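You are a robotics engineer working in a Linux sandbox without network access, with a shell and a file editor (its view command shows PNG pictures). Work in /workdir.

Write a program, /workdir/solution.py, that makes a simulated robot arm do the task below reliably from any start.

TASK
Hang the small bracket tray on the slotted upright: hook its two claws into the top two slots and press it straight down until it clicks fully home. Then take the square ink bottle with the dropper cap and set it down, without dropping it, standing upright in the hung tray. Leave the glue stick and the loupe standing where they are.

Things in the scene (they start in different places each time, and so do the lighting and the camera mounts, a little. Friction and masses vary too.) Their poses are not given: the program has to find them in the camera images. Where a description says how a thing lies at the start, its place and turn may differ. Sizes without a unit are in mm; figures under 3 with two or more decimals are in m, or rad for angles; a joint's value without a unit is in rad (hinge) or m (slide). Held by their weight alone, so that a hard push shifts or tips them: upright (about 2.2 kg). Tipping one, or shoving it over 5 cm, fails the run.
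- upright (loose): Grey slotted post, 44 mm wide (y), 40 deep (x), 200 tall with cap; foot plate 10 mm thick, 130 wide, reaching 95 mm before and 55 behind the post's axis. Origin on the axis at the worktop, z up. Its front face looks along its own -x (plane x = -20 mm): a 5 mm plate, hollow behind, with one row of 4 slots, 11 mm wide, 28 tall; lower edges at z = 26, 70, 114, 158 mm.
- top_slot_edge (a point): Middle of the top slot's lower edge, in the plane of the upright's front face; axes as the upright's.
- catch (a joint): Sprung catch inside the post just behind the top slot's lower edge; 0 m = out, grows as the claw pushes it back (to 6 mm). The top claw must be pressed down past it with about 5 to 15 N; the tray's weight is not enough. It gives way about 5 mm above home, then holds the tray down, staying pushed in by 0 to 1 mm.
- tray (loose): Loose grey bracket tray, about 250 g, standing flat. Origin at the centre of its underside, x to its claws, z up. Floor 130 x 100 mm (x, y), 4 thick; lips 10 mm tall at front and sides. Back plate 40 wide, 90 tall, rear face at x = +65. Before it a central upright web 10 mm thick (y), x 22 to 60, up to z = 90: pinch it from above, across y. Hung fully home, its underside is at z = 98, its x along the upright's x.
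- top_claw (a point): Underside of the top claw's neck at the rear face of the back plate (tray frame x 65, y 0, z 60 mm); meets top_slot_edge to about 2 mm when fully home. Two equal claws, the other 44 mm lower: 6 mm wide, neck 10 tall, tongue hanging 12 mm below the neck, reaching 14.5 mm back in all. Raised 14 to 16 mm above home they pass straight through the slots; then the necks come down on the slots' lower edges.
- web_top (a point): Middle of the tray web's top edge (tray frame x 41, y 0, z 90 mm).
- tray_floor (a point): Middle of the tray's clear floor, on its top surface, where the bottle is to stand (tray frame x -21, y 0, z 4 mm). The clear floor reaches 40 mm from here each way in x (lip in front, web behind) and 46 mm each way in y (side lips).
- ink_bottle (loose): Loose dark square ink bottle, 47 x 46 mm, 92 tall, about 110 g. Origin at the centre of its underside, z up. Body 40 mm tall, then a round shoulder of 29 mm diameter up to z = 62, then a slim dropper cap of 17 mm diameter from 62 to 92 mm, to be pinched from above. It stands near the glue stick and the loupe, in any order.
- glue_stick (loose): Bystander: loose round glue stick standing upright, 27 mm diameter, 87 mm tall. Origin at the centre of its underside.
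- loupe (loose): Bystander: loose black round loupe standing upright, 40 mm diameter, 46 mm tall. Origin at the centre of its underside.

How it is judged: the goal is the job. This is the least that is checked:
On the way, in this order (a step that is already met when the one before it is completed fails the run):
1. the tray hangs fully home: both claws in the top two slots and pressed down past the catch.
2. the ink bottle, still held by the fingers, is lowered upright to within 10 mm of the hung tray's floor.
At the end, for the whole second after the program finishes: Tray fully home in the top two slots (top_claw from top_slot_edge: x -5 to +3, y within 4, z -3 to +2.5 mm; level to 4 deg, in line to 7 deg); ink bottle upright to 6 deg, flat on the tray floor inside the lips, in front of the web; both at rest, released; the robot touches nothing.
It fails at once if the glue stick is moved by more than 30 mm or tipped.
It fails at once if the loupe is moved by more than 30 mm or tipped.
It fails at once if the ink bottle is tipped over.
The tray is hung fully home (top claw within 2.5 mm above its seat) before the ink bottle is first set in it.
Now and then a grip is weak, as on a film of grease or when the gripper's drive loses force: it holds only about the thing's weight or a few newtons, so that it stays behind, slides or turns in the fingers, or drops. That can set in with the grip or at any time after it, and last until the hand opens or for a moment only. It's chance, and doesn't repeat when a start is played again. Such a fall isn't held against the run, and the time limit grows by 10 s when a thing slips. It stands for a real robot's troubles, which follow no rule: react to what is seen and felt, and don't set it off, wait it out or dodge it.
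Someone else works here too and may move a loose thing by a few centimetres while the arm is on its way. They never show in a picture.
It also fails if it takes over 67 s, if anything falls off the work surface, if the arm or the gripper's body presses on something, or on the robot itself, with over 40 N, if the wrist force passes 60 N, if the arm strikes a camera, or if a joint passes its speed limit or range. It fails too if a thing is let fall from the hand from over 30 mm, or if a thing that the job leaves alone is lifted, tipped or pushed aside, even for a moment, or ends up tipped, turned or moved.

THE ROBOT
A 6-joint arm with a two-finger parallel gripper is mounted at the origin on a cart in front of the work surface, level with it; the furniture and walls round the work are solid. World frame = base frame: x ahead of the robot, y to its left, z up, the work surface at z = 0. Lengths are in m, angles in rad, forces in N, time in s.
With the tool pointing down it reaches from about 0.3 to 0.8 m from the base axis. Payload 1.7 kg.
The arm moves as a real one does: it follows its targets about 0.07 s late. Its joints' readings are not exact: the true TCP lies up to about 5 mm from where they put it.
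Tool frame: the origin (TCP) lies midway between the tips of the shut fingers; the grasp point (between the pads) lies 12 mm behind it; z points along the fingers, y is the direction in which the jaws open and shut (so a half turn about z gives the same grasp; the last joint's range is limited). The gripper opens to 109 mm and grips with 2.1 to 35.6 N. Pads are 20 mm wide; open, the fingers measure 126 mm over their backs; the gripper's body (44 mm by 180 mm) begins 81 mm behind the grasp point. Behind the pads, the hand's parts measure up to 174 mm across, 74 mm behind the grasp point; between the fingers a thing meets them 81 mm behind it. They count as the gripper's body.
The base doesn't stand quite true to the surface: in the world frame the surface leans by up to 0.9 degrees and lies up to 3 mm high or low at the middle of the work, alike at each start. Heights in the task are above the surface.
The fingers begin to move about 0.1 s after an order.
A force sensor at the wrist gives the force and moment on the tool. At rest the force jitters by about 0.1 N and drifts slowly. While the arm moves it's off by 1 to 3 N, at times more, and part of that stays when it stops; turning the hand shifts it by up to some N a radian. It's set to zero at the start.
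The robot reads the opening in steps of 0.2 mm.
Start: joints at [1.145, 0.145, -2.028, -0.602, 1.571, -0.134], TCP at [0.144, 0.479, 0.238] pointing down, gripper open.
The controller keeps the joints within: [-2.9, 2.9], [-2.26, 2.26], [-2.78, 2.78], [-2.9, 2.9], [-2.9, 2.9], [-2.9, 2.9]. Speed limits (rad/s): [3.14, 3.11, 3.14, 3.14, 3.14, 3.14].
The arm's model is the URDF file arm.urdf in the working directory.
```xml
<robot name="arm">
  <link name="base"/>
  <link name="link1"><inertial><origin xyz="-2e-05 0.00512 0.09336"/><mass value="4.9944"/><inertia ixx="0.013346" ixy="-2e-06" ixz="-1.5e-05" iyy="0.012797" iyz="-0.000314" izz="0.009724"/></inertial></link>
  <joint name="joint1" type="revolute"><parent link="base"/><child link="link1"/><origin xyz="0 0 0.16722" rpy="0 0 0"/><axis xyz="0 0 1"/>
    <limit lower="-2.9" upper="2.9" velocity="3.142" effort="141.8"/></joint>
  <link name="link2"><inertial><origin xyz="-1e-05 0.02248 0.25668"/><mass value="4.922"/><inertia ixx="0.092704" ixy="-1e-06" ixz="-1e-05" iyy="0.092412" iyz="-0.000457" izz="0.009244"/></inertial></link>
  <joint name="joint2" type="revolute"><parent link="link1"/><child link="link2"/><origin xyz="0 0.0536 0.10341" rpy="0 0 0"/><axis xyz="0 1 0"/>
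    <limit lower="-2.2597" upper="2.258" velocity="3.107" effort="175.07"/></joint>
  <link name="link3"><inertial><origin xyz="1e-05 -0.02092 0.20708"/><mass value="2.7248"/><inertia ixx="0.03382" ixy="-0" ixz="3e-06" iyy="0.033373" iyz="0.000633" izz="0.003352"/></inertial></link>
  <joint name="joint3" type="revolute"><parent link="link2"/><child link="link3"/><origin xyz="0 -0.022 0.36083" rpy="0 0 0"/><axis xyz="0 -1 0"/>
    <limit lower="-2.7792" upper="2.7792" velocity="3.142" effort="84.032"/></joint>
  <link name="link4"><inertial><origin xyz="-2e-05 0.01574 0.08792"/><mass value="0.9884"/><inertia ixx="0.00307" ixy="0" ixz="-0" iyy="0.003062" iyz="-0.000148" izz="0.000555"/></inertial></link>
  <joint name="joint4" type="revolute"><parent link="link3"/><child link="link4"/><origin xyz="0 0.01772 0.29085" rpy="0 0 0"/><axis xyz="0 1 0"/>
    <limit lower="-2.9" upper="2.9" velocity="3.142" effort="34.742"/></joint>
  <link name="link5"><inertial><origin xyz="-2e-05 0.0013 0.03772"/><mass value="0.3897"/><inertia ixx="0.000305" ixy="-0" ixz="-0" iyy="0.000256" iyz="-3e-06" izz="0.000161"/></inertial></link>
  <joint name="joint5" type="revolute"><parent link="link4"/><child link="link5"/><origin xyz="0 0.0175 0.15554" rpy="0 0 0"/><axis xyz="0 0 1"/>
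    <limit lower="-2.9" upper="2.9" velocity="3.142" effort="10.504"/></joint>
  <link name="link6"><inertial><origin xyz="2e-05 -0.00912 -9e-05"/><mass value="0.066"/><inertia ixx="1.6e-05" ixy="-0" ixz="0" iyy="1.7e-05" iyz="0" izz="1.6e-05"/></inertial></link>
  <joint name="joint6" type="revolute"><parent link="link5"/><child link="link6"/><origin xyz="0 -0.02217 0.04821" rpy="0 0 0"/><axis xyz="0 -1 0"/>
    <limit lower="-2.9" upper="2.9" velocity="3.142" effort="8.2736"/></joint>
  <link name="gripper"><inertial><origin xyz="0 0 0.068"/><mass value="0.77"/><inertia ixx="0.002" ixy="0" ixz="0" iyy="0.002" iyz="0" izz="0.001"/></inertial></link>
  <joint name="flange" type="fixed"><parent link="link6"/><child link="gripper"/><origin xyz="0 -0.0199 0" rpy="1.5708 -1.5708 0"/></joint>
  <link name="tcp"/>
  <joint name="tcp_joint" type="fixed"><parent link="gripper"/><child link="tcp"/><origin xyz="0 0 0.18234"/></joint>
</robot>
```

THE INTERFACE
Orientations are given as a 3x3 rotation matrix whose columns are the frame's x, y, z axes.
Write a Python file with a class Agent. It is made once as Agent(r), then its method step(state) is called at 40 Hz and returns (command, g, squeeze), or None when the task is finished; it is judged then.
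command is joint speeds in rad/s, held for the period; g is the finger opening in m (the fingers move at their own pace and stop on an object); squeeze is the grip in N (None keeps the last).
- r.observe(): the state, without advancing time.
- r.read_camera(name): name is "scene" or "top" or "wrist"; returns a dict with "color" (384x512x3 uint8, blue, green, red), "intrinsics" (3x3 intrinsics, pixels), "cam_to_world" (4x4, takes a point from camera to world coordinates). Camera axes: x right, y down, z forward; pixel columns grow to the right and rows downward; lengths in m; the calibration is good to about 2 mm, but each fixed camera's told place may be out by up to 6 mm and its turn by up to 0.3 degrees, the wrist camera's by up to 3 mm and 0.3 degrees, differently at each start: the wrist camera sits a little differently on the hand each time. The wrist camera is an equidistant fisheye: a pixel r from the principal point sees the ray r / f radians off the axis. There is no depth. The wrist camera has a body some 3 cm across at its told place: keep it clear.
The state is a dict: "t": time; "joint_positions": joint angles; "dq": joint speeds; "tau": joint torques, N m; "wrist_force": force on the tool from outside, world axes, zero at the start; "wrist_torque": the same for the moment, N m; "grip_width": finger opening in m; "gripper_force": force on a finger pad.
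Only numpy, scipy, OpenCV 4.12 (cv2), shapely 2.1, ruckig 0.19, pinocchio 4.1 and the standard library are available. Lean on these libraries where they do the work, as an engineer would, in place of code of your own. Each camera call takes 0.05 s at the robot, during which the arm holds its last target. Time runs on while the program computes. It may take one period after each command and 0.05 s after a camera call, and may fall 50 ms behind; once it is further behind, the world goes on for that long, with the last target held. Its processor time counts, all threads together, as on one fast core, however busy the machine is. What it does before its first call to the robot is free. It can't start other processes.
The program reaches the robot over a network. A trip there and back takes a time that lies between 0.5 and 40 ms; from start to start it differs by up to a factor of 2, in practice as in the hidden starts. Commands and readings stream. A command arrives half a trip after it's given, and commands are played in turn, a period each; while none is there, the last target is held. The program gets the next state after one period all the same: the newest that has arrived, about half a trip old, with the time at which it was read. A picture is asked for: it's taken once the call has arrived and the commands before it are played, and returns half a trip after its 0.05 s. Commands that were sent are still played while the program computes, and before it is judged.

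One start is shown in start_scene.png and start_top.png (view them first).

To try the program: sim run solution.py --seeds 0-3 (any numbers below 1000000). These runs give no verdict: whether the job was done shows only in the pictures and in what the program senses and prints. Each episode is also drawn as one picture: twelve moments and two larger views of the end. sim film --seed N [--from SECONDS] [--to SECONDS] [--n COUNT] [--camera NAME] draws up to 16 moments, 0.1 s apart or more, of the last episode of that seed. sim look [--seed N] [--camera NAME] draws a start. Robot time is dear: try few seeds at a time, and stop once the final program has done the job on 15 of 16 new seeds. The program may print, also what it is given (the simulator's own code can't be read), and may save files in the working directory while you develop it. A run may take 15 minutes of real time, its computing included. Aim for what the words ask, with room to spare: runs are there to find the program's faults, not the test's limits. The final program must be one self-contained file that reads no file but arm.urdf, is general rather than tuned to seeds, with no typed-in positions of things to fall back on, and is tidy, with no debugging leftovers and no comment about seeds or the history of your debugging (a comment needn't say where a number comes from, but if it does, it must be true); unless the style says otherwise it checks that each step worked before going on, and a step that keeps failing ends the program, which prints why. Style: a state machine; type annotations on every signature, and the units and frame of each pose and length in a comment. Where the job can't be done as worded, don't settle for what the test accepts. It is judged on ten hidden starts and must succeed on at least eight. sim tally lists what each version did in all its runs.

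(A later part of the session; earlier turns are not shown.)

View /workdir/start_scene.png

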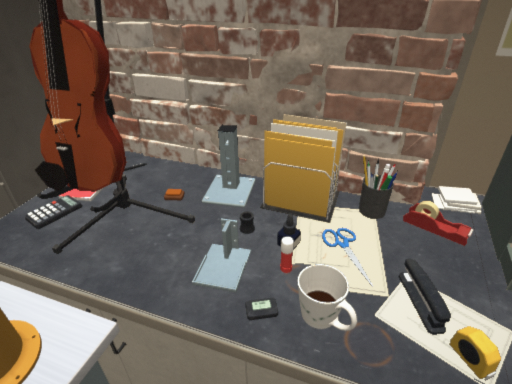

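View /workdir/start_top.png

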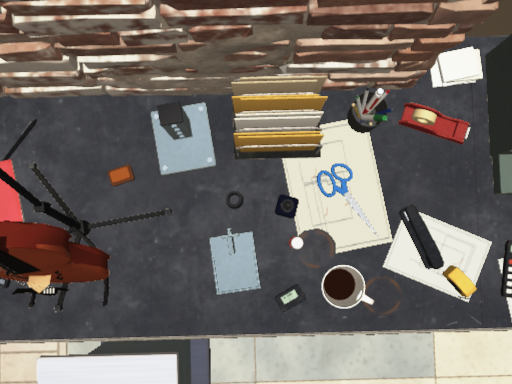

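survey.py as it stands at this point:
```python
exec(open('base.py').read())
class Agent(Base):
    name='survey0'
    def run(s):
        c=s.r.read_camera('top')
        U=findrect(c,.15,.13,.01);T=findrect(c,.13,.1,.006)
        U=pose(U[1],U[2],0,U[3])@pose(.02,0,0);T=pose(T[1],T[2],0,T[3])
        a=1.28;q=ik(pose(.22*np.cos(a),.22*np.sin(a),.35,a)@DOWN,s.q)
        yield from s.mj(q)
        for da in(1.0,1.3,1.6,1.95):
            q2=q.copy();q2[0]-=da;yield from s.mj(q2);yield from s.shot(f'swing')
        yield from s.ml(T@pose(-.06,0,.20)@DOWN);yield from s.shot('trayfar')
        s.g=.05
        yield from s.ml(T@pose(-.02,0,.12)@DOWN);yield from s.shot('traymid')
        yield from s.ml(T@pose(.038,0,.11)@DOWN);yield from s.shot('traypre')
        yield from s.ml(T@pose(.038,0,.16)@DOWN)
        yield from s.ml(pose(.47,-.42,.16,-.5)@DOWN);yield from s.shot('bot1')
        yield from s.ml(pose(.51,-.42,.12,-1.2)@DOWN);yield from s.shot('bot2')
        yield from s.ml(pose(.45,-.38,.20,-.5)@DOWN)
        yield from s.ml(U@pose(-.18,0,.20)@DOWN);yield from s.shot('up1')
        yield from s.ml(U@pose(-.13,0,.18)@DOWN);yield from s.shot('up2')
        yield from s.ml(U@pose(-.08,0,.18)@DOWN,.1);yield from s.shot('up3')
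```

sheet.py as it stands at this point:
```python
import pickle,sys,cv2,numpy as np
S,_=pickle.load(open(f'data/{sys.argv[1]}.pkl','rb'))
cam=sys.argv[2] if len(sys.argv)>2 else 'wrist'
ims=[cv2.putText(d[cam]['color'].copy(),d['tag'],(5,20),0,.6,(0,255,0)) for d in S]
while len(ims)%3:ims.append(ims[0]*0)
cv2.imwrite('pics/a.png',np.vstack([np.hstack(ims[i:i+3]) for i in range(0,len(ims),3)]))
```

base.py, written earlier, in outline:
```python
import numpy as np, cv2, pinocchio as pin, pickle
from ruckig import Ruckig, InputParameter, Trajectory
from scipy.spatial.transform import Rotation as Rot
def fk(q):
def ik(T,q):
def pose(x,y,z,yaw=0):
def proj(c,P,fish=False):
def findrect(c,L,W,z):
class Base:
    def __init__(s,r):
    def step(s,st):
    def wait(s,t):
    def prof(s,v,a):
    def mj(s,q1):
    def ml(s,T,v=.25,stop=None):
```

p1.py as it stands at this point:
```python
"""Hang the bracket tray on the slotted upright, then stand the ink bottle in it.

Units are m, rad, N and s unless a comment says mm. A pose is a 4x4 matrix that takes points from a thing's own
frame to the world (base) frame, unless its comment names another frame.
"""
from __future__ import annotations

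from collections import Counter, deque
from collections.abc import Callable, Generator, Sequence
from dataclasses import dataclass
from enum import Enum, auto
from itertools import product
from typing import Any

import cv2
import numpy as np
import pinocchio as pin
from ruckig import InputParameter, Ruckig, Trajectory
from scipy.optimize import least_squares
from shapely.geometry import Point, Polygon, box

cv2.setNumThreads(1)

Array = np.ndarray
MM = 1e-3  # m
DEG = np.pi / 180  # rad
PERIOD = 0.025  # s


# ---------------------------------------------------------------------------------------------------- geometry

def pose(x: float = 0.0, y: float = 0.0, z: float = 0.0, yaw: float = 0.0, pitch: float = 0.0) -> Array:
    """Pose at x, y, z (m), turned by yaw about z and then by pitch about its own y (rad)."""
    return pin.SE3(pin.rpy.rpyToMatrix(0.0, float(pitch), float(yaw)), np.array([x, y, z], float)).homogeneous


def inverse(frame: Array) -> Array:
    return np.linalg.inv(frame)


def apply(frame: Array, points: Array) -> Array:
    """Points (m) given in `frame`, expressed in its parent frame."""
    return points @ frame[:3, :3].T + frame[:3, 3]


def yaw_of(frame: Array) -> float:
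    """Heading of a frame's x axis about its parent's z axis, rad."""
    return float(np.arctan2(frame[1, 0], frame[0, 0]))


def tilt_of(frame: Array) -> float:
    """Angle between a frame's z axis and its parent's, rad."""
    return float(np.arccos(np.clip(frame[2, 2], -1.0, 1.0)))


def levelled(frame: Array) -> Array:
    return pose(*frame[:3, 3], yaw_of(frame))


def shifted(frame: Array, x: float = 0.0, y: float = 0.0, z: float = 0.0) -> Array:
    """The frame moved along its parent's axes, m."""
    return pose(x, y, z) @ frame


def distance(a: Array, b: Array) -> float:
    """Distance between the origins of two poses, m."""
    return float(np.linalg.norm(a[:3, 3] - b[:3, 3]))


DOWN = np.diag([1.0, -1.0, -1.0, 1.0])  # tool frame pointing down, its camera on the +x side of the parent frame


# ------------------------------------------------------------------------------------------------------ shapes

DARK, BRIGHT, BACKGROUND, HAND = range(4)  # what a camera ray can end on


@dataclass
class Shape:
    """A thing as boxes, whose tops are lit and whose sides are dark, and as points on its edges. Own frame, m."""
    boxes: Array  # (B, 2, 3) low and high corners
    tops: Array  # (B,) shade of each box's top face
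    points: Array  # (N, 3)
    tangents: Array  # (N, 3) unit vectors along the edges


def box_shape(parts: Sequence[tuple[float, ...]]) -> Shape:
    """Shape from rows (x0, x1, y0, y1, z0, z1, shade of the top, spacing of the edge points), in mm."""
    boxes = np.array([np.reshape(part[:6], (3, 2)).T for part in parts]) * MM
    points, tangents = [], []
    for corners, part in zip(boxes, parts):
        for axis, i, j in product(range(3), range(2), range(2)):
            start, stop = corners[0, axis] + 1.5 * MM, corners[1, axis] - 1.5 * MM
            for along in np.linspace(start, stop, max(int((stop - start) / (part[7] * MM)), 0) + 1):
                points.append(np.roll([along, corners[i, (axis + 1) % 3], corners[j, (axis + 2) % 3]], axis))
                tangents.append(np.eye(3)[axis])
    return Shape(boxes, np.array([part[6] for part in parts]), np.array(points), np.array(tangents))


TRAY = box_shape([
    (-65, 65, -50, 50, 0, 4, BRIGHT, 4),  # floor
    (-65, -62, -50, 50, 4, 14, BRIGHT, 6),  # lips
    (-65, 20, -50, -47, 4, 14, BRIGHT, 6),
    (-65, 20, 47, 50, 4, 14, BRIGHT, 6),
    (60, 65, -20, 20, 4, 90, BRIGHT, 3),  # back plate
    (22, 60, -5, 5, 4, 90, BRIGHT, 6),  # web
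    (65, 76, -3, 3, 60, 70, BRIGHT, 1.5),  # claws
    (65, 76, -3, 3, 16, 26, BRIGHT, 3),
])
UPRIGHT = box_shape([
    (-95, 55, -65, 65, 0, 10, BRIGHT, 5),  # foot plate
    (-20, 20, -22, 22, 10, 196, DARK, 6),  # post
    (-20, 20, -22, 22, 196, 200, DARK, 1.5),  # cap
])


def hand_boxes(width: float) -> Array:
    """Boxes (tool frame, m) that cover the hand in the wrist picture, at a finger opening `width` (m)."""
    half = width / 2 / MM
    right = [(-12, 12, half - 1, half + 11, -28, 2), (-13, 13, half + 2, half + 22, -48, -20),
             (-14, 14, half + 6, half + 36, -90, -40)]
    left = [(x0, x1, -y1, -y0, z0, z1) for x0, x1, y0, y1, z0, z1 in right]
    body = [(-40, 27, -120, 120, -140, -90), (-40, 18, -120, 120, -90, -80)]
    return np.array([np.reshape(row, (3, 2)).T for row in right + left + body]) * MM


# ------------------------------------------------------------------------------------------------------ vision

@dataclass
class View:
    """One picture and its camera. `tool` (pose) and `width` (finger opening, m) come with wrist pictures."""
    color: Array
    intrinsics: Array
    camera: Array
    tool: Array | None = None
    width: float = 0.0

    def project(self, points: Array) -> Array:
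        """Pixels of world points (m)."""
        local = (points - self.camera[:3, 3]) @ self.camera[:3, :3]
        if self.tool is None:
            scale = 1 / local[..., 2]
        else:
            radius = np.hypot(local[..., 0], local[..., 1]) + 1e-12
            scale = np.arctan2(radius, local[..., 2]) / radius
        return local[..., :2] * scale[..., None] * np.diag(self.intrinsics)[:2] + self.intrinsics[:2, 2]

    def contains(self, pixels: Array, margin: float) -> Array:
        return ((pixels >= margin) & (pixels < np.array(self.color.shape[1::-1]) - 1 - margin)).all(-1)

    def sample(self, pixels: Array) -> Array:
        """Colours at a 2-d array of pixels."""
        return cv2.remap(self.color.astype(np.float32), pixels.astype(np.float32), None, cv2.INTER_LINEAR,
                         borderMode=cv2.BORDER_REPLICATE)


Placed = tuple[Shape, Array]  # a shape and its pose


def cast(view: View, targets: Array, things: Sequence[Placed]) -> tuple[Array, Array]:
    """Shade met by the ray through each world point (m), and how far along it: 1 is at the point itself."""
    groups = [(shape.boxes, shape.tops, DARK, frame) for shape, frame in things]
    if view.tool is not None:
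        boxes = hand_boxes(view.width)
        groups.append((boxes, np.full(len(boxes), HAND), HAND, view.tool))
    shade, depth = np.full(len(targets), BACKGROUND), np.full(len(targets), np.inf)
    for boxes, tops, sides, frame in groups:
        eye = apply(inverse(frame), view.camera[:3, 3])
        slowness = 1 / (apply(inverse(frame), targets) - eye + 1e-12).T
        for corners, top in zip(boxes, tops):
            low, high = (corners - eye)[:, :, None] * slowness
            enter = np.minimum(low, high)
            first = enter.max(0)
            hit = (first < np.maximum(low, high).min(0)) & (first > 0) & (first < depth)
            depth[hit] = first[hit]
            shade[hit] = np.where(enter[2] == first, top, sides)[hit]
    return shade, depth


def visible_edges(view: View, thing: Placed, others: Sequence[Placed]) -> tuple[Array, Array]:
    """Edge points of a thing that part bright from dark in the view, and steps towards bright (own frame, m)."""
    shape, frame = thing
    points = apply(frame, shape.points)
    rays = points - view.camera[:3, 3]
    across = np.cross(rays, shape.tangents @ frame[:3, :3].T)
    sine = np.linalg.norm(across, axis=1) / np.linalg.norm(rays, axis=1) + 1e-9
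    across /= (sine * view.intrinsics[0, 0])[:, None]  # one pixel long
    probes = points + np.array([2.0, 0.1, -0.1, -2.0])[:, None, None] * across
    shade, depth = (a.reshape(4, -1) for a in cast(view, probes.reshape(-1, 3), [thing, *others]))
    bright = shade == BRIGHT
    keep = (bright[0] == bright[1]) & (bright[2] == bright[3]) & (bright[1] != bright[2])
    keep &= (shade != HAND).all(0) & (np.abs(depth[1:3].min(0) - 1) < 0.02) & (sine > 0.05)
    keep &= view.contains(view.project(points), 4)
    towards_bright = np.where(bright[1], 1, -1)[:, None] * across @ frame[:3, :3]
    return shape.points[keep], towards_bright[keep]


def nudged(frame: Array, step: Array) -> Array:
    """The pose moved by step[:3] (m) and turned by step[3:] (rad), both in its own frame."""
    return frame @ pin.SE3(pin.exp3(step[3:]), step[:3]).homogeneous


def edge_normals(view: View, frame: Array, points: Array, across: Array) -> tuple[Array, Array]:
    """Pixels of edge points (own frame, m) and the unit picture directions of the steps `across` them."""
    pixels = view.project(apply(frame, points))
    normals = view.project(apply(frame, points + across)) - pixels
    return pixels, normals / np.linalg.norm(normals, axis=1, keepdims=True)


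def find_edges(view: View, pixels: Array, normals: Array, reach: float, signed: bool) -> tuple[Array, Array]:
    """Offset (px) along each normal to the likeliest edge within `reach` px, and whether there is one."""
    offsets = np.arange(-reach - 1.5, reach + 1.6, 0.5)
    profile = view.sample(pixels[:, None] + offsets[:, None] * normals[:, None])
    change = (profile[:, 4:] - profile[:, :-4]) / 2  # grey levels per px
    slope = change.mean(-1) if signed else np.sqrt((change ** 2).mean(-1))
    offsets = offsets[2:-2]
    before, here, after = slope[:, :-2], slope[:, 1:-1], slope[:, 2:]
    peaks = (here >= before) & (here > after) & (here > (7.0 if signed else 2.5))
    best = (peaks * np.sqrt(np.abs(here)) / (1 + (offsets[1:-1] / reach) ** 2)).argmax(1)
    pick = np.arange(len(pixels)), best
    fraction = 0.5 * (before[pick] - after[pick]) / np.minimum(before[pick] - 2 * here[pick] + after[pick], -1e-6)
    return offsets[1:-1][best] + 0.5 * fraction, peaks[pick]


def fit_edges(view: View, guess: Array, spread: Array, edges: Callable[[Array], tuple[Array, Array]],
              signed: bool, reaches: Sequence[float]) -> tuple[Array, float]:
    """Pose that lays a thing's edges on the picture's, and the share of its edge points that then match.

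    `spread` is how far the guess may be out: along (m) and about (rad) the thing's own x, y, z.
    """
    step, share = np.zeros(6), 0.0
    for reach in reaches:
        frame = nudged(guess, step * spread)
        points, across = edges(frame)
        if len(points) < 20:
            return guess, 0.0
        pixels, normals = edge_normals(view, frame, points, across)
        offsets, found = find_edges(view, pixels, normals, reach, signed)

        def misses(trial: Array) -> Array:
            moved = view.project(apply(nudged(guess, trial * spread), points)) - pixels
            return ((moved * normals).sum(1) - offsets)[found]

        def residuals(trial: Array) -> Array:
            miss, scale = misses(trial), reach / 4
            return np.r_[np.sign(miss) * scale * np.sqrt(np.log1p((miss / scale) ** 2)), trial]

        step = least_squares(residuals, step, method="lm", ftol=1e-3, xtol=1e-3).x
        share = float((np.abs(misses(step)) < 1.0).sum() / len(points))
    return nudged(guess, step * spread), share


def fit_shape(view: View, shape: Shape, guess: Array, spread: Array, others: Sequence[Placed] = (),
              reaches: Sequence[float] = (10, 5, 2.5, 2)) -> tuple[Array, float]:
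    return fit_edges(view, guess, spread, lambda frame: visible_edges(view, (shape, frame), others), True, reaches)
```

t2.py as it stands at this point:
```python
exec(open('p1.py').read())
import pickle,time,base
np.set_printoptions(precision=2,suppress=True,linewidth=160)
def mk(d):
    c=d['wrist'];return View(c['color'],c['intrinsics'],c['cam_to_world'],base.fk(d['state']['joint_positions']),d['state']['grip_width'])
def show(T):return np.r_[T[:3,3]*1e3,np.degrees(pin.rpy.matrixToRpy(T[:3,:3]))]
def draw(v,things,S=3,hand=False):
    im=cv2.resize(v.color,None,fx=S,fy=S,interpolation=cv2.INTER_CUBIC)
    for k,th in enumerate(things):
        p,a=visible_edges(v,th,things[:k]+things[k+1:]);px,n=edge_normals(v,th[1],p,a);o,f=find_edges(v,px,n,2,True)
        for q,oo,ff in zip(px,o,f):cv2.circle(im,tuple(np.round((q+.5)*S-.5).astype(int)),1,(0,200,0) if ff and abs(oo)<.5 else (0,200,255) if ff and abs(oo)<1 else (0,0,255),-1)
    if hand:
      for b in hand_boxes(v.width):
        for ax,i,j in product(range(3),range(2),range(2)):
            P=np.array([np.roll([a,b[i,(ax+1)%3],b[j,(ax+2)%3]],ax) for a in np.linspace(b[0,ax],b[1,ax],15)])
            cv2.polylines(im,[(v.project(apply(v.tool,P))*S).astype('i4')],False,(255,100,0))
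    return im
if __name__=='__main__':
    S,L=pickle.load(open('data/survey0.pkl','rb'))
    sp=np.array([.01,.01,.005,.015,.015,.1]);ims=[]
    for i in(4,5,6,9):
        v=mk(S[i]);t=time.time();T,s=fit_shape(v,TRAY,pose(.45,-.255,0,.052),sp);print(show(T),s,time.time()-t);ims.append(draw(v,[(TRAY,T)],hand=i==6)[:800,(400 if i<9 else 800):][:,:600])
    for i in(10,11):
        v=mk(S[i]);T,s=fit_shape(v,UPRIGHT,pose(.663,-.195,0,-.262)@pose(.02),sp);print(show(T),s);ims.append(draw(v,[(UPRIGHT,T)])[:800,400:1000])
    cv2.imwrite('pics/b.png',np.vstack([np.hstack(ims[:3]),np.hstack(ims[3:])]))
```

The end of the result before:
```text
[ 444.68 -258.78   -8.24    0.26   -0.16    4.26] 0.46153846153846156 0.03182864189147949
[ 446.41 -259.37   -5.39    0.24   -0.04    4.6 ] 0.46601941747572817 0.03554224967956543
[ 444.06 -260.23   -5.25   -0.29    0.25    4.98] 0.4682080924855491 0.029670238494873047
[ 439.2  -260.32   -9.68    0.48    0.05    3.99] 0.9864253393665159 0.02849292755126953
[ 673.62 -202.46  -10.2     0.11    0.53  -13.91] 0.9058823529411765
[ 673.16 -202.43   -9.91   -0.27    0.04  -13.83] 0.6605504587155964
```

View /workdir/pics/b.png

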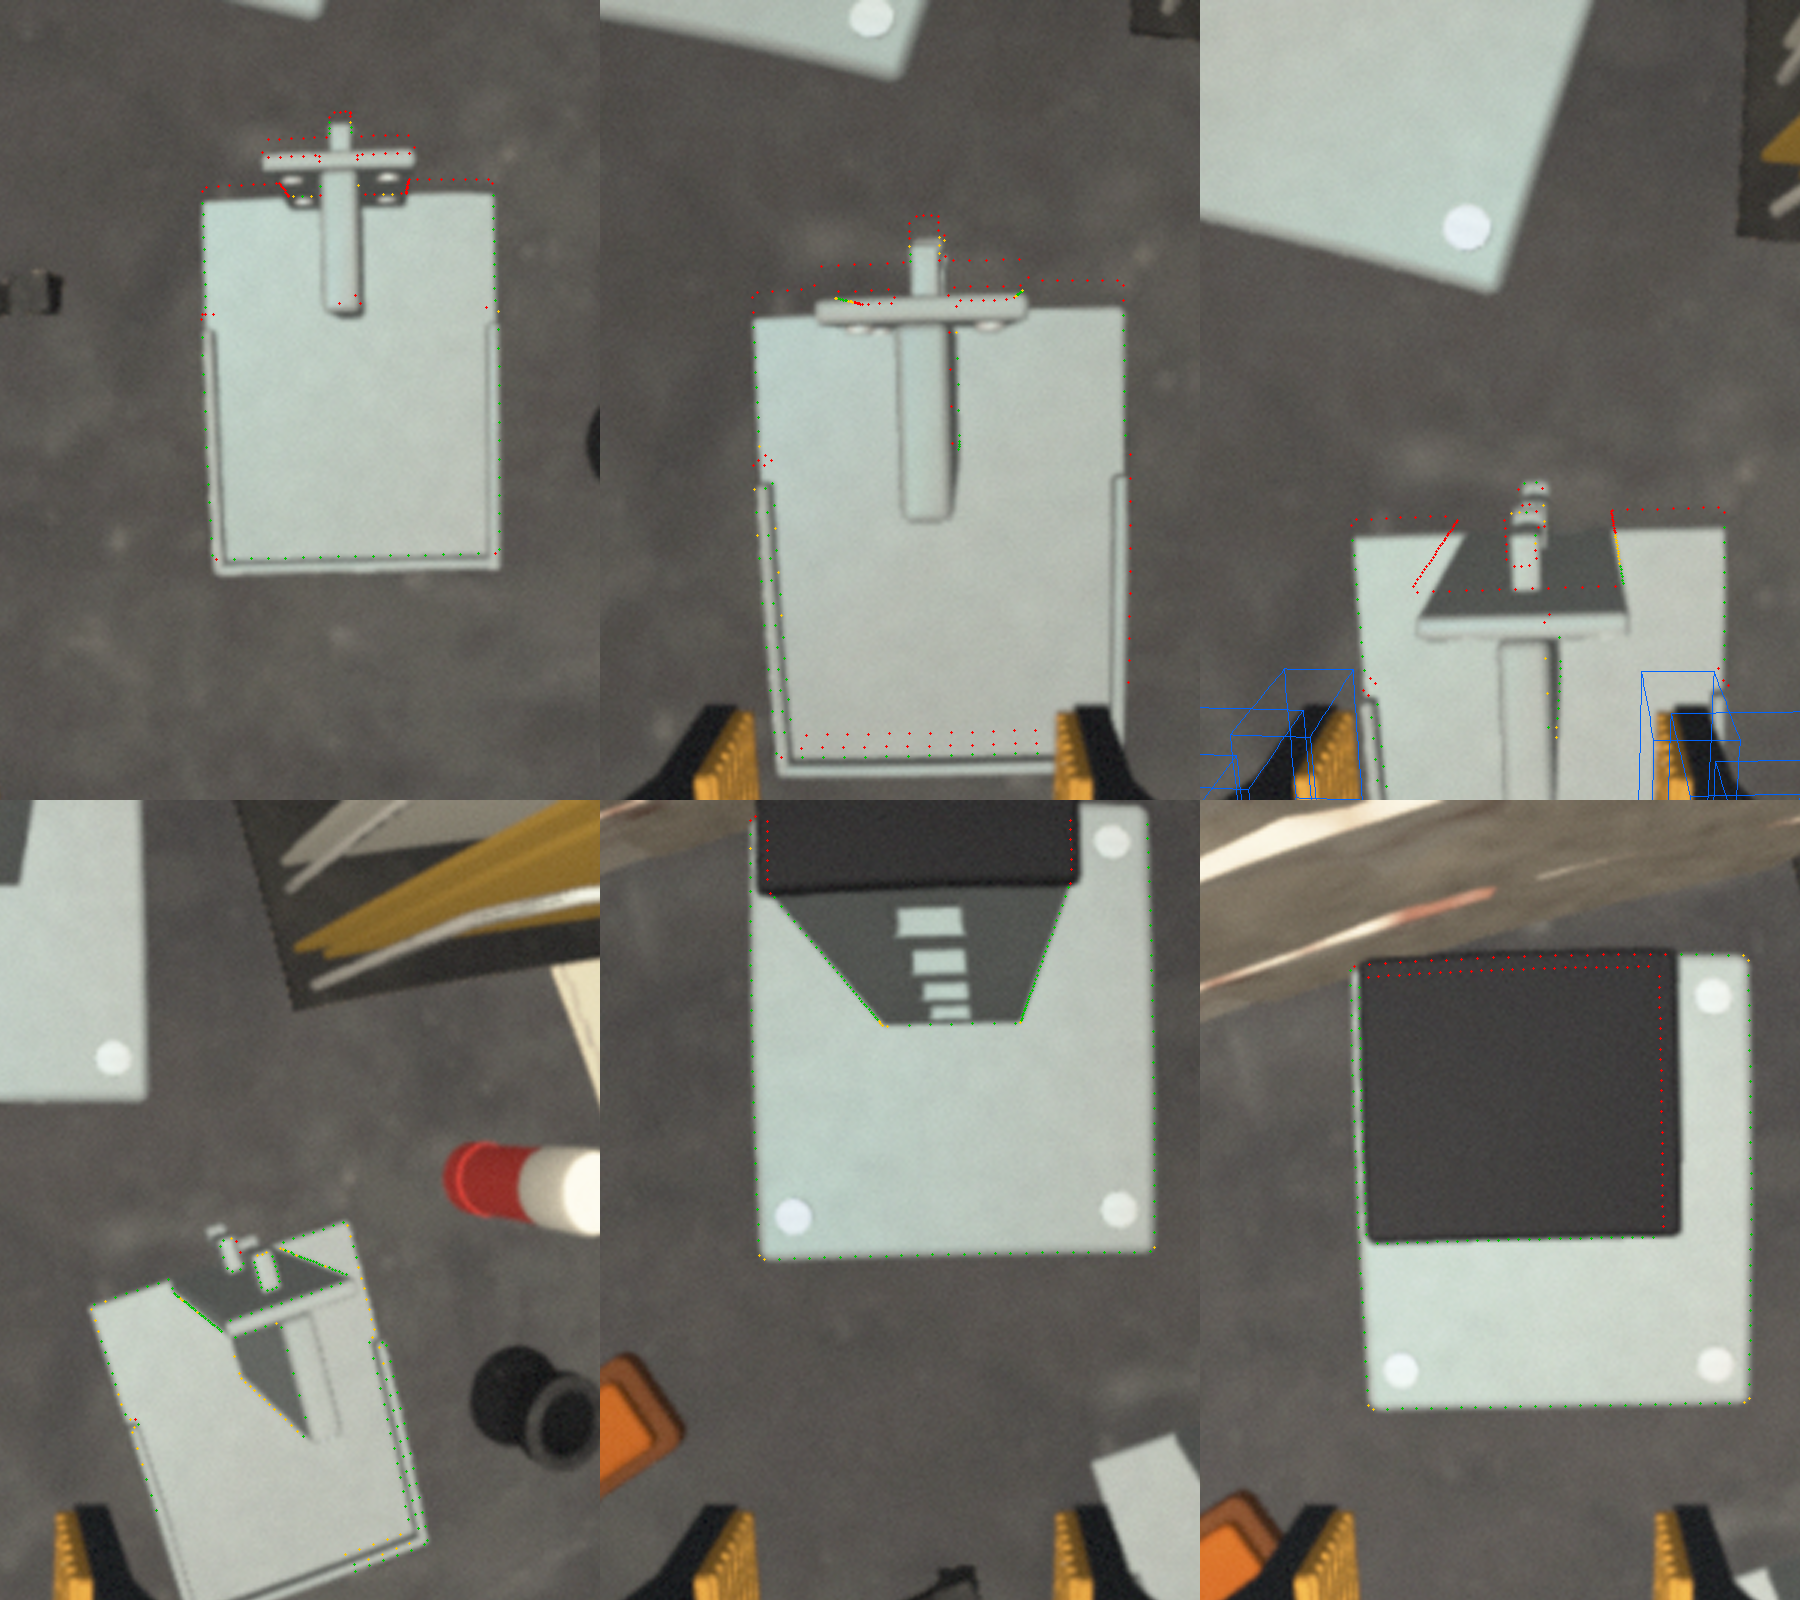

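```bash
cd /workdir; cat > survey.py <<'E'
exec(open('base.py').read())
class Agent(Base):
    name='survey1'
    def run(s):
        U=pose(.6734,-.2024,-.008,np.radians(-13.9));T=pose(.439,-.260,-.007,np.radians(4.3))
        a=1.28;q=ik(pose(.22*np.cos(a),.22*np.sin(a),.33,a)@DOWN,s.q)
        yield from s.mj(q)
        q[0]-=1.95;yield from s.mj(q)
        for da in (0,.2):
            q2=q.copy();q2[3]-=.8;q2[0]+=da;yield from s.mj(q2);yield from s.shot('violin')
        yield from s.mj(q)
        s.g=.05
        yield from s.ml(T@pose(.038,0,.11)@DOWN);yield from s.shot('traypre')
        yield from s.ml(T@pose(.038,0,.064)@DOWN,.1);yield from s.shot('at')
        s.g=0;s.sq=35;yield from s.wait(.7);yield from s.shot('closed')
        yield from s.ml(T@pose(.038,0,.084)@DOWN,.1);yield from s.shot('lift')
        yield from s.ml(T@pose(.038,0,.177)@DOWN)
        yield from s.ml(U@pose(-.115,-.02,.177)@DOWN);yield from s.shot('far')
        yield from s.ml(U@pose(-.075,0,.177)@DOWN,.1);yield from s.shot('near')
        yield from s.ml(U@pose(-.068,0,.177)@DOWN,.1);yield from s.shot('nearer')
E
sim run survey.py --seeds 0; python3 sheet.py survey1
```

View /workdir/pics/a.png

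```text
seed 0: ran (18.07 s)
  peaks (forces smoothed over 0.04 s; joint_speed as a share of its limit): {'wrist_N': 3.66, 'joint_speed': 0.5}
  printed:
    violin 4.7 [ 0.94 -2.58  1.44] [ 0.284  0.206 -0.026] 0.108735 0.0 [-0.1   0.09  0.  ]
    violin 5.8 [ 1.19 -2.37  1.24] [ 0.237  0.25  -0.044] 0.108735 0.0 [0.2  0.54 0.42]
    traypre 9.45 [ 1.6  -1.58  0.02] [-0.053 -0.049 -0.025] 0.049995 0.0 [-0.56  0.04 -0.93]
    at 10.61 [ 1.53 -1.72 -0.05] [-0.062 -0.059  0.001] 0.049995 0.0 [ 0.72 -0.47  0.32]
    closed 11.71 [ 1.49 -1.52 -2.28] [-0.056 -0.067 -0.011] 0.009899999999999999 34.98061716556549 [ 0.37 -0.2   0.57]
    lift 12.61 [ 1.62 -1.5  -2.2 ] [-0.047 -0.083 -0.025] 0.009899999999999999 34.9803900718689 [ 0.84 -0.53  2.69]
    far 14.71 [ 1.69 -2.4  -2.39] [-0.082 -0.09  -0.01 ] 0.009899999999999999 34.980016350746155 [0.58 0.34 1.17]
    near 15.83 [ 1.75 -2.14 -2.29] [-0.105 -0.099 -0.031] 0.009899999999999999 34.980207681655884 [ 0.53 -0.62 -0.11]
    nearer 16.62 [ 1.68 -2.29 -2.28] [-0.091 -0.099 -0.03 ] 0.009899999999999999 34.98011648654938 [ 0.75 -0.16  1.71]
seed 0 drawn, picture: /workdir/pics/film_18_0.png
1 run
```

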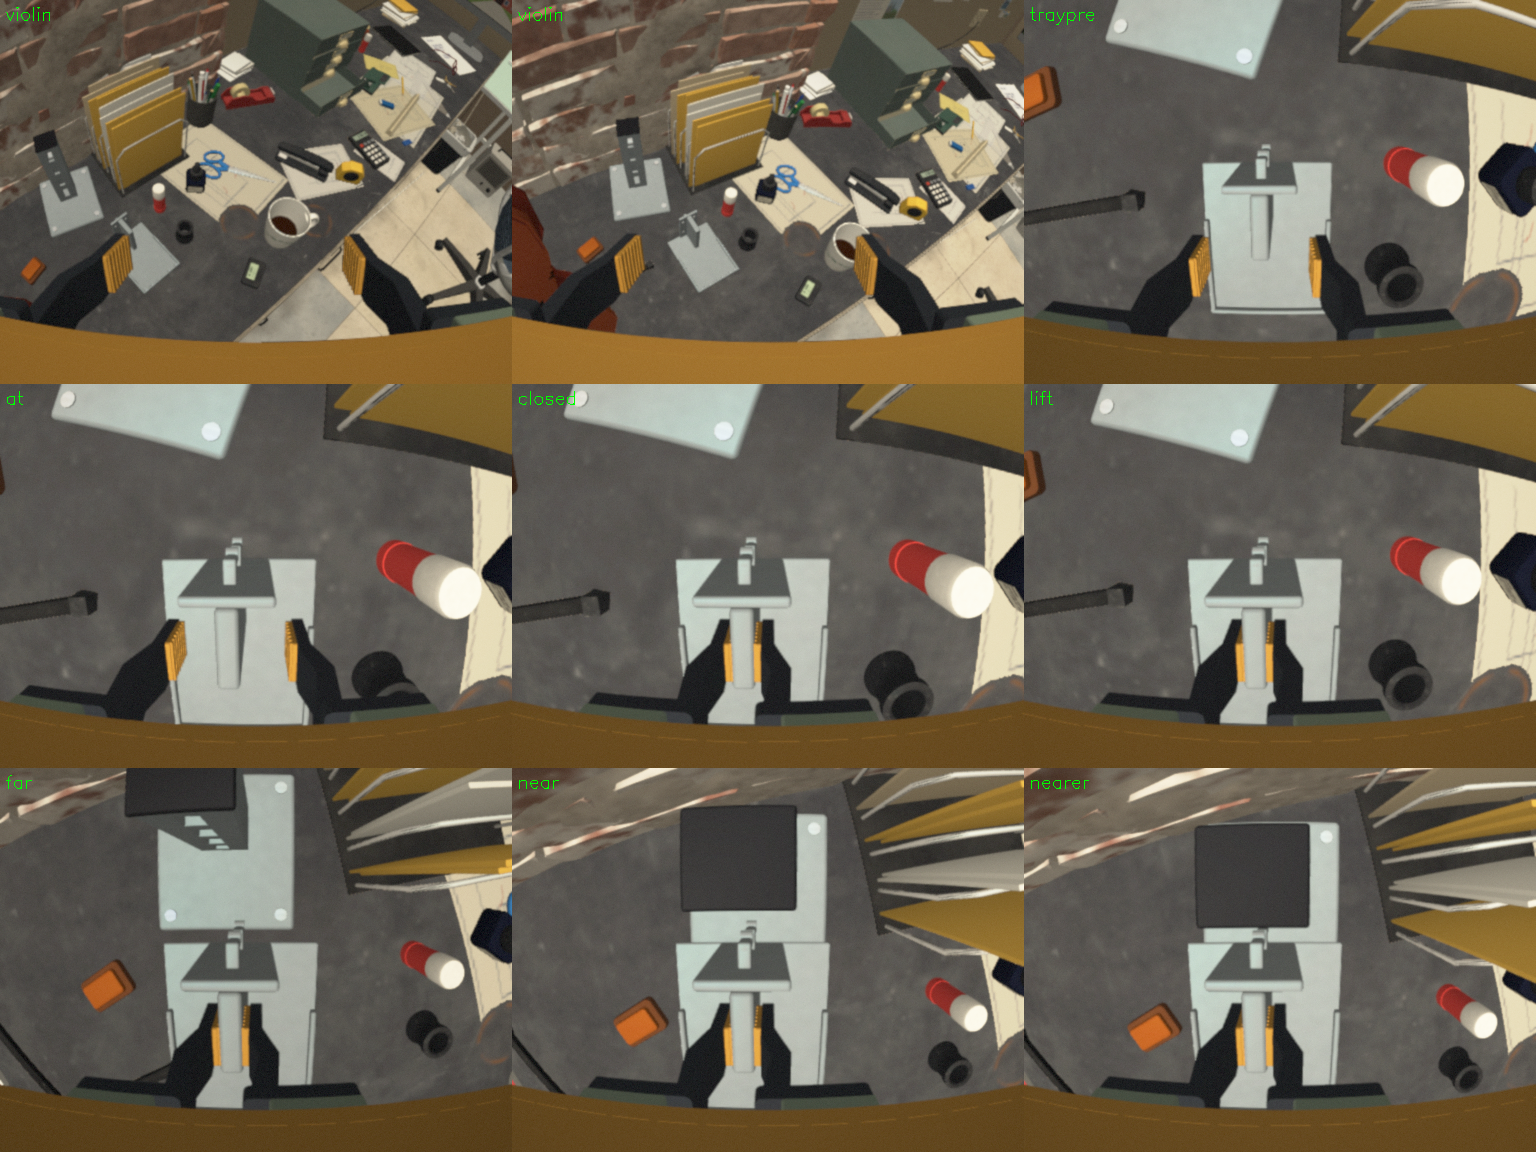

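```bash
cd /workdir; cat > hull2.py <<'E'
from base import *
S,L=pickle.load(open('data/survey1.pkl','rb'))
H=np.load('hull.npy');H=H[H[:,2]<.51]
c=S[1]['wrist'];print(c['cam_to_world'][:3,3]);im=c['color'].astype(float);m=((im[...,2]>1.75*im[...,1])&(im[...,2]>25))|(im.max(2)<40)
m=cv2.morphologyEx(m.astype('u1'),cv2.MORPH_CLOSE,np.ones((5,5)));m[:,120:]=0;m[:285,58:]=0;m[320:]=1
uv=np.round(proj(c,H,True)).astype(int);k=(uv[:,0]<0)|(m[uv[:,1].clip(0,383),uv[:,0].clip(0,511)]>0);H=H[k]
for z in np.unique(H[:,2]):
    h=H[H[:,2]==z];r=np.hypot(h[:,0],h[:,1]);az=np.arctan2(h[:,1],h[:,0]);q=np.degrees(az-np.arcsin(.08/r));k=q.argmin()
    h2=h[r>.41];r2=r[r>.41];q2=np.degrees(az[r>.41]-np.arcsin(.10/r2))
    print(round(z,2),h[k].round(3),q[k].round(1),q2.min().round(1) if len(q2) else '')
E
python3 hull2.py
python3 - <<'E'
s=open('p1.py').read()
s=s.replace("DARK, BRIGHT, BACKGROUND, HAND = range(4)","DARK, BRIGHT, BLACK, BACKGROUND, HAND = range(5)")
s=s.replace("(-20, 20, -22, 22, 196, 200, DARK, 1.5)","(-20, 21.5, -23.5, 23.5, 196, 200, BLACK, 1.5)")
a=s.index('def visible_edges');b=s.index('def nudged')
s=s[:a]+'''Edges = tuple[Array, Array, Array]  # points and steps across them (own frame, m); whether the step leads to bright


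def visible_edges(view: View, thing: Placed, others: Sequence[Placed]) -> Edges:
    """Edge points of a thing that show in the view: those that bound a bright top, or a black top's outline."""
    shape, frame = thing
    points = apply(frame, shape.points)
    rays = points - view.camera[:3, 3]
    across = np.cross(rays, shape.tangents @ frame[:3, :3].T)
    sine = np.linalg.norm(across, axis=1) / np.linalg.norm(rays, axis=1) + 1e-9
    across /= (sine * view.intrinsics[0, 0])[:, None]  # one pixel long
    probes = points + np.array([2.0, 0.1, -0.1, -2.0])[:, None, None] * across
    shade, depth = (a.reshape(4, -1) for a in cast(view, probes.reshape(-1, 3), [thing, *others]))
    bright, black = shade == BRIGHT, shade == BLACK
    signed = (bright[0] == bright[1]) & (bright[2] == bright[3]) & (bright[1] != bright[2])
    unsigned = (black.sum(0) == 2) & ((shade == BACKGROUND).sum(0) == 2) & (black[1] != black[2])
    keep = (signed | unsigned) & (shade != HAND).all(0) & (np.abs(depth[1:3].min(0) - 1) < 0.02) & (sine > 0.05)
    keep &= view.contains(view.project(points), 4)
    towards_bright = np.where(bright[1], 1, -1)[:, None] * across @ frame[:3, :3]
    return shape.points[keep], towards_bright[keep], signed[keep]


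'''+s[b:]
s=s.replace("reach: float, signed: bool) -> tuple[Array, Array]:","reach: float, signed: Array) -> tuple[Array, Array]:")
s=s.replace("slope = change.mean(-1) if signed else np.sqrt((change ** 2).mean(-1))","slope = np.where(signed[:, None], change.mean(-1), np.sqrt((change ** 2).mean(-1)))")
s=s.replace("(here > (7.0 if signed else 2.5))","(here > np.where(signed, 7.0, 3.0)[:, None])")
s=s.replace("edges: Callable[[Array], tuple[Array, Array]],\n              signed: bool, reaches","edges: Callable[[Array], Edges],\n              reaches").replace("points, across = edges(frame)","points, across, signed = edges(frame)").replace("others), True, reaches","others), reaches")
open('p1.py','w').write(s)
s=open('t2.py').read().replace("p,a=vis","p,a,sg=vis").replace("2,True)","2,sg)");open('t2.py','w').write(s)
E
cat > cal.py <<'E'
exec(open('t2.py').read().split("if __name")[0])
from collections import defaultdict
S=pickle.load(open('data/survey0.pkl','rb'))[0]+pickle.load(open('data/survey1.pkl','rb'))[0]
sp=np.array([.01,.01,.005,.015,.015,.1])
U0=pose(.6734,-.2024,-.008,np.radians(-13.9));T0=pose(.439,-.260,-.007,np.radians(4.3))
def resid(v,th,others):
    p,a,sg=visible_edges(v,th,others);px,n=edge_normals(v,th[1],p,a);o,f=find_edges(v,px,n,2.5,sg)
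    G=defaultdict(list);sh=th[0]
    for pp,aa,oo,ff in zip(p,a,o,f):
        k=np.abs(sh.points-pp).sum(1).argmin();ax=sh.tangents[k].argmax();key=tuple('*' if i==ax else f'{pp[i]*1e3:g}' for i in range(3))
        if ff:G[key].append(aa*oo*1e3)
    for k,x in sorted(G.items()):
        if len(x)>3:print('     ',k,len(x),np.median(x,0))
ims=[]
for i,d in enumerate(S):
    v=mk(d);tag=d['tag']
    if tag in('trayfar','traymid','traypre','at','up1','up2','closed','lift','far','near','nearer'):
        g=T0 if tag not in('lift','far','near','nearer') else v.tool@H
        T,s=fit_shape(v,TRAY,g,sp,[(UPRIGHT,U0)],(4,3,2,2));H=inverse(v.tool)@T;print(tag,'T',show(T),round(s,2),show(DOWN@H))
        if tag in('traymid','near'):resid(v,(TRAY,T),[(UPRIGHT,U0)])
    if tag in('up1','up2','up3','far','near','nearer'):
        U,s=fit_shape(v,UPRIGHT,U0,sp,[(TRAY,T)],(6,3,2,2));print(tag,'U',show(U),round(s,2))
        if tag in('up2','up3','far','near'):resid(v,(UPRIGHT,U),[(TRAY,T)])
        if i>12:ims.append(draw(v,[(TRAY,T),(UPRIGHT,U)],hand=tag=='far')[:1100,380:980])
cv2.imwrite('pics/b.png',np.hstack(ims))
E
python3 cal.py
```

View /workdir/pics/b.png

```text
[ 0.22298428 -0.1151161   0.70641143]
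0.14 [0.4   0.005 0.14 ] -10.8 -12.1
0.16 [ 0.385 -0.025  0.16 ] -15.7 -12.1
0.18 [ 0.36  -0.045  0.18 ] -19.9 -13.1
0.2 [ 0.34 -0.05  0.2 ] -21.8 -14.6
0.22 [ 0.345 -0.055  0.22 ] -22.3 -15.4
0.24 [ 0.35 -0.06  0.24] -22.7 -15.4
0.26 [ 0.35  -0.065  0.26 ] -23.5 -14.8
0.28 [ 0.355 -0.07   0.28 ] -23.9 -15.5
0.3 [ 0.345 -0.07   0.3  ] -24.6 -16.2
0.32 [ 0.35  -0.075  0.32 ] -25.0 -16.9
0.34 [ 0.35  -0.075  0.34 ] -25.0 -17.6
0.36 [ 0.35  -0.065  0.36 ] -23.5 -17.6
0.38 [ 0.36 -0.05  0.38] -20.6 -18.9
0.4 [ 0.355 -0.055  0.4  ] -21.7 -19.6
0.42 [ 0.355 -0.045  0.42 ] -20.1 -20.3
0.44 [ 0.355 -0.05   0.44 ] -20.9 -20.3
0.46 [ 0.355 -0.055  0.46 ] -21.7 -20.3
0.48 [ 0.36 -0.06  0.48] -22.1 -20.3
0.5 [ 0.36 -0.06  0.5 ] -22.1 -12.0
trayfar T [ 439.64 -259.13   -7.45    0.18    0.67    4.29] 0.98 [  49.79   -3.7  -207.13    0.15    0.63    1.31]
traymid T [ 439.08 -259.55   -8.26   -0.04    0.51    4.47] 0.9 [   7.93   -3.44 -129.13    0.05    0.62    1.41]
      ('*', '-5', '4') 6 [-0.    0.07  0.  ]
      ('*', '-5', '90') 5 [0.   0.05 0.  ]
      ('*', '-50', '14') 10 [-0.    0.28 -0.04]
      ('*', '-50', '4') 11 [ 0.   -0.57  0.08]
      ('*', '3', '70') 6 [ 0.   -0.56 -0.04]
      ('*', '47', '14') 13 [-0.    0.01  0.  ]
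      ('*', '47', '4') 13 [-0.   -0.1  -0.02]
      ('*', '50', '14') 15 [-0. -0. -0.]
      ('*', '50', '4') 11 [-0.    0.61  0.13]
      ('-62', '*', '14') 12 [ 0.18 -0.   -0.08]
      ('-62', '*', '4') 12 [-1.01  0.    0.41]
      ('-65', '*', '14') 14 [-0.01  0.    0.  ]
      ('22', '-5', '*') 7 [0. 0. 0.]
      ('60', '*', '4') 8 [ 0.36 -0.    0.01]
      ('60', '*', '90') 6 [ 0.79 -0.    0.02]
      ('65', '*', '4') 10 [-0.11 -0.   -0.  ]
      ('65', '*', '90') 11 [-0.04  0.   -0.  ]
traypre T [ 438.21 -260.33   -7.39    0.18    0.3     4.49] 0.94 [ -51.56   -3.91 -118.62    0.32    0.48    1.46]
up1 T [ 438.89 -260.62  -10.62    0.44    0.11    4.  ] 0.97 [ -39.83 -121.48 -211.61    0.49    0.21   18.95]
up1 U [ 674.09 -202.21  -11.04    0.25    0.4   -13.94] 0.97
up2 T [ 437.28 -261.42  -12.56    0.22   -0.19    4.19] 0.97 [ -91.01 -122.14 -192.27    0.26   -0.11   19.21]
up2 U [ 673.53 -202.48  -10.87    0.09    0.55  -14.  ] 0.99
      ('*', '-23.5', '200') 6 [-0.    0.01 -0.  ]
      ('*', '-65', '10') 29 [-0.    0.09 -0.01]
      ('*', '23.5', '200') 8 [0.   0.2  0.04]
      ('*', '65', '10') 30 [0.   0.07 0.01]
      ('-20', '*', '10') 7 [0.43 0.   0.05]
      ('-20', '-22', '*') 31 [ 0.  0. -0.]
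      ('-20', '22', '*') 31 [ 0.09 -0.12  0.  ]
      ('-95', '*', '10') 26 [-0.24  0.    0.03]
up3 U [ 673.01 -202.43  -10.57    0.12    0.07  -13.84] 0.99
      ('*', '-23.5', '200') 26 [ 0.    0.02 -0.  ]
      ('*', '-65', '10') 30 [ 0.   -0.12  0.02]
      ('*', '23.5', '200') 26 [-0.   -0.03 -0.01]
      ('*', '65', '10') 30 [0.   0.13 0.03]
      ('-20', '*', '200') 30 [ 0.  0. -0.]
      ('-95', '*', '10') 26 [-0.06 -0.    0.02]
      ('55', '*', '10') 6 [ 0.28 -0.    0.05]
traypre T [ 438.33 -260.19   -6.72    0.27    0.39    4.54] 0.96 [ -37.94   -0.41 -108.85    0.19    0.3     0.28]
at T [ 438.34 -260.09   -6.06    0.19    0.32    4.34] 0.93 [-39.43   0.55 -63.32   0.26   0.39   0.04]
closed T [ 438.38 -261.3    -5.7     0.3     0.28    4.62] 0.9 [-39.15  -0.94 -63.23   0.36   0.34   0.29]
lift T [ 439.06 -261.81   16.4     0.16    0.11    4.65] 0.91 [-39.14  -0.97 -63.14   0.37   0.35   0.32]
far T [ 519.42 -185.55  107.05    0.34    0.23  -13.47] 0.9 [-39.14  -1.02 -63.03   0.37   0.36   0.37]
far U [ 673.34 -202.36  -10.16   -0.15    0.65  -14.13] 0.99
      ('*', '-22', '10') 7 [-0.    0.04  0.  ]
      ('*', '-65', '10') 30 [ 0.    0.2  -0.02]
      ('*', '23.5', '200') 12 [0.   0.05 0.02]
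      ('*', '65', '10') 20 [-0.   -0.25 -0.08]
      ('-20', '*', '10') 7 [ 0.22 -0.    0.02]
      ('-20', '22', '*') 24 [ 0.09 -0.05  0.  ]
      ('-95', '*', '10') 24 [-0.24  0.    0.03]
      ('20', '-22', '*') 18 [ 0.04 -0.21 -0.  ]
      ('55', '*', '10') 10 [-0.05  0.   -0.02]
near T [ 562.74 -176.58  106.15    0.38    0.47  -13.49] 0.9 [-39.33  -1.07 -62.72   0.39   0.5    0.45]
      ('*', '-3', '70') 5 [-0.    0.2   0.01]
      ('*', '-50', '4') 11 [-0.   -0.19  0.03]
      ('*', '3', '70') 6 [-0.   -0.06 -0.01]
      ('*', '50', '4') 10 [-0.    0.25  0.07]
      ('65', '*', '0') 8 [ 0.03 -0.   -0.01]
      ('65', '*', '4') 4 [ 0.52  0.   -0.09]
      ('65', '*', '90') 13 [ 0.06  0.   -0.02]
      ('65', '-20', '*') 28 [-0.    0.02 -0.  ]
      ('65', '20', '*') 26 [-0.07 -0.08  0.  ]
near U [ 672.99 -202.42   -9.19    0.08    0.11  -13.87] 0.92
      ('*', '-23.5', '200') 26 [ 0.    0.04 -0.  ]
      ('*', '-65', '10') 24 [ 0.    0.04 -0.01]
      ('*', '23.5', '200') 26 [-0.   -0.02 -0.  ]
      ('*', '65', '10') 6 [ 0.   -0.46 -0.11]
      ('-20', '*', '200') 30 [-0.02  0.    0.  ]
      ('21.5', '*', '200') 20 [ 0.06 -0.    0.01]
      ('55', '*', '10') 6 [-0.04  0.   -0.01]
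nearer T [ 569.87 -177.92  107.94    0.35    0.35  -13.46] 0.9 [-39.34  -1.09 -62.65   0.39   0.53   0.43]
nearer U [ 673.5  -202.63   -9.41    0.06    0.21  -13.96] 0.79
```

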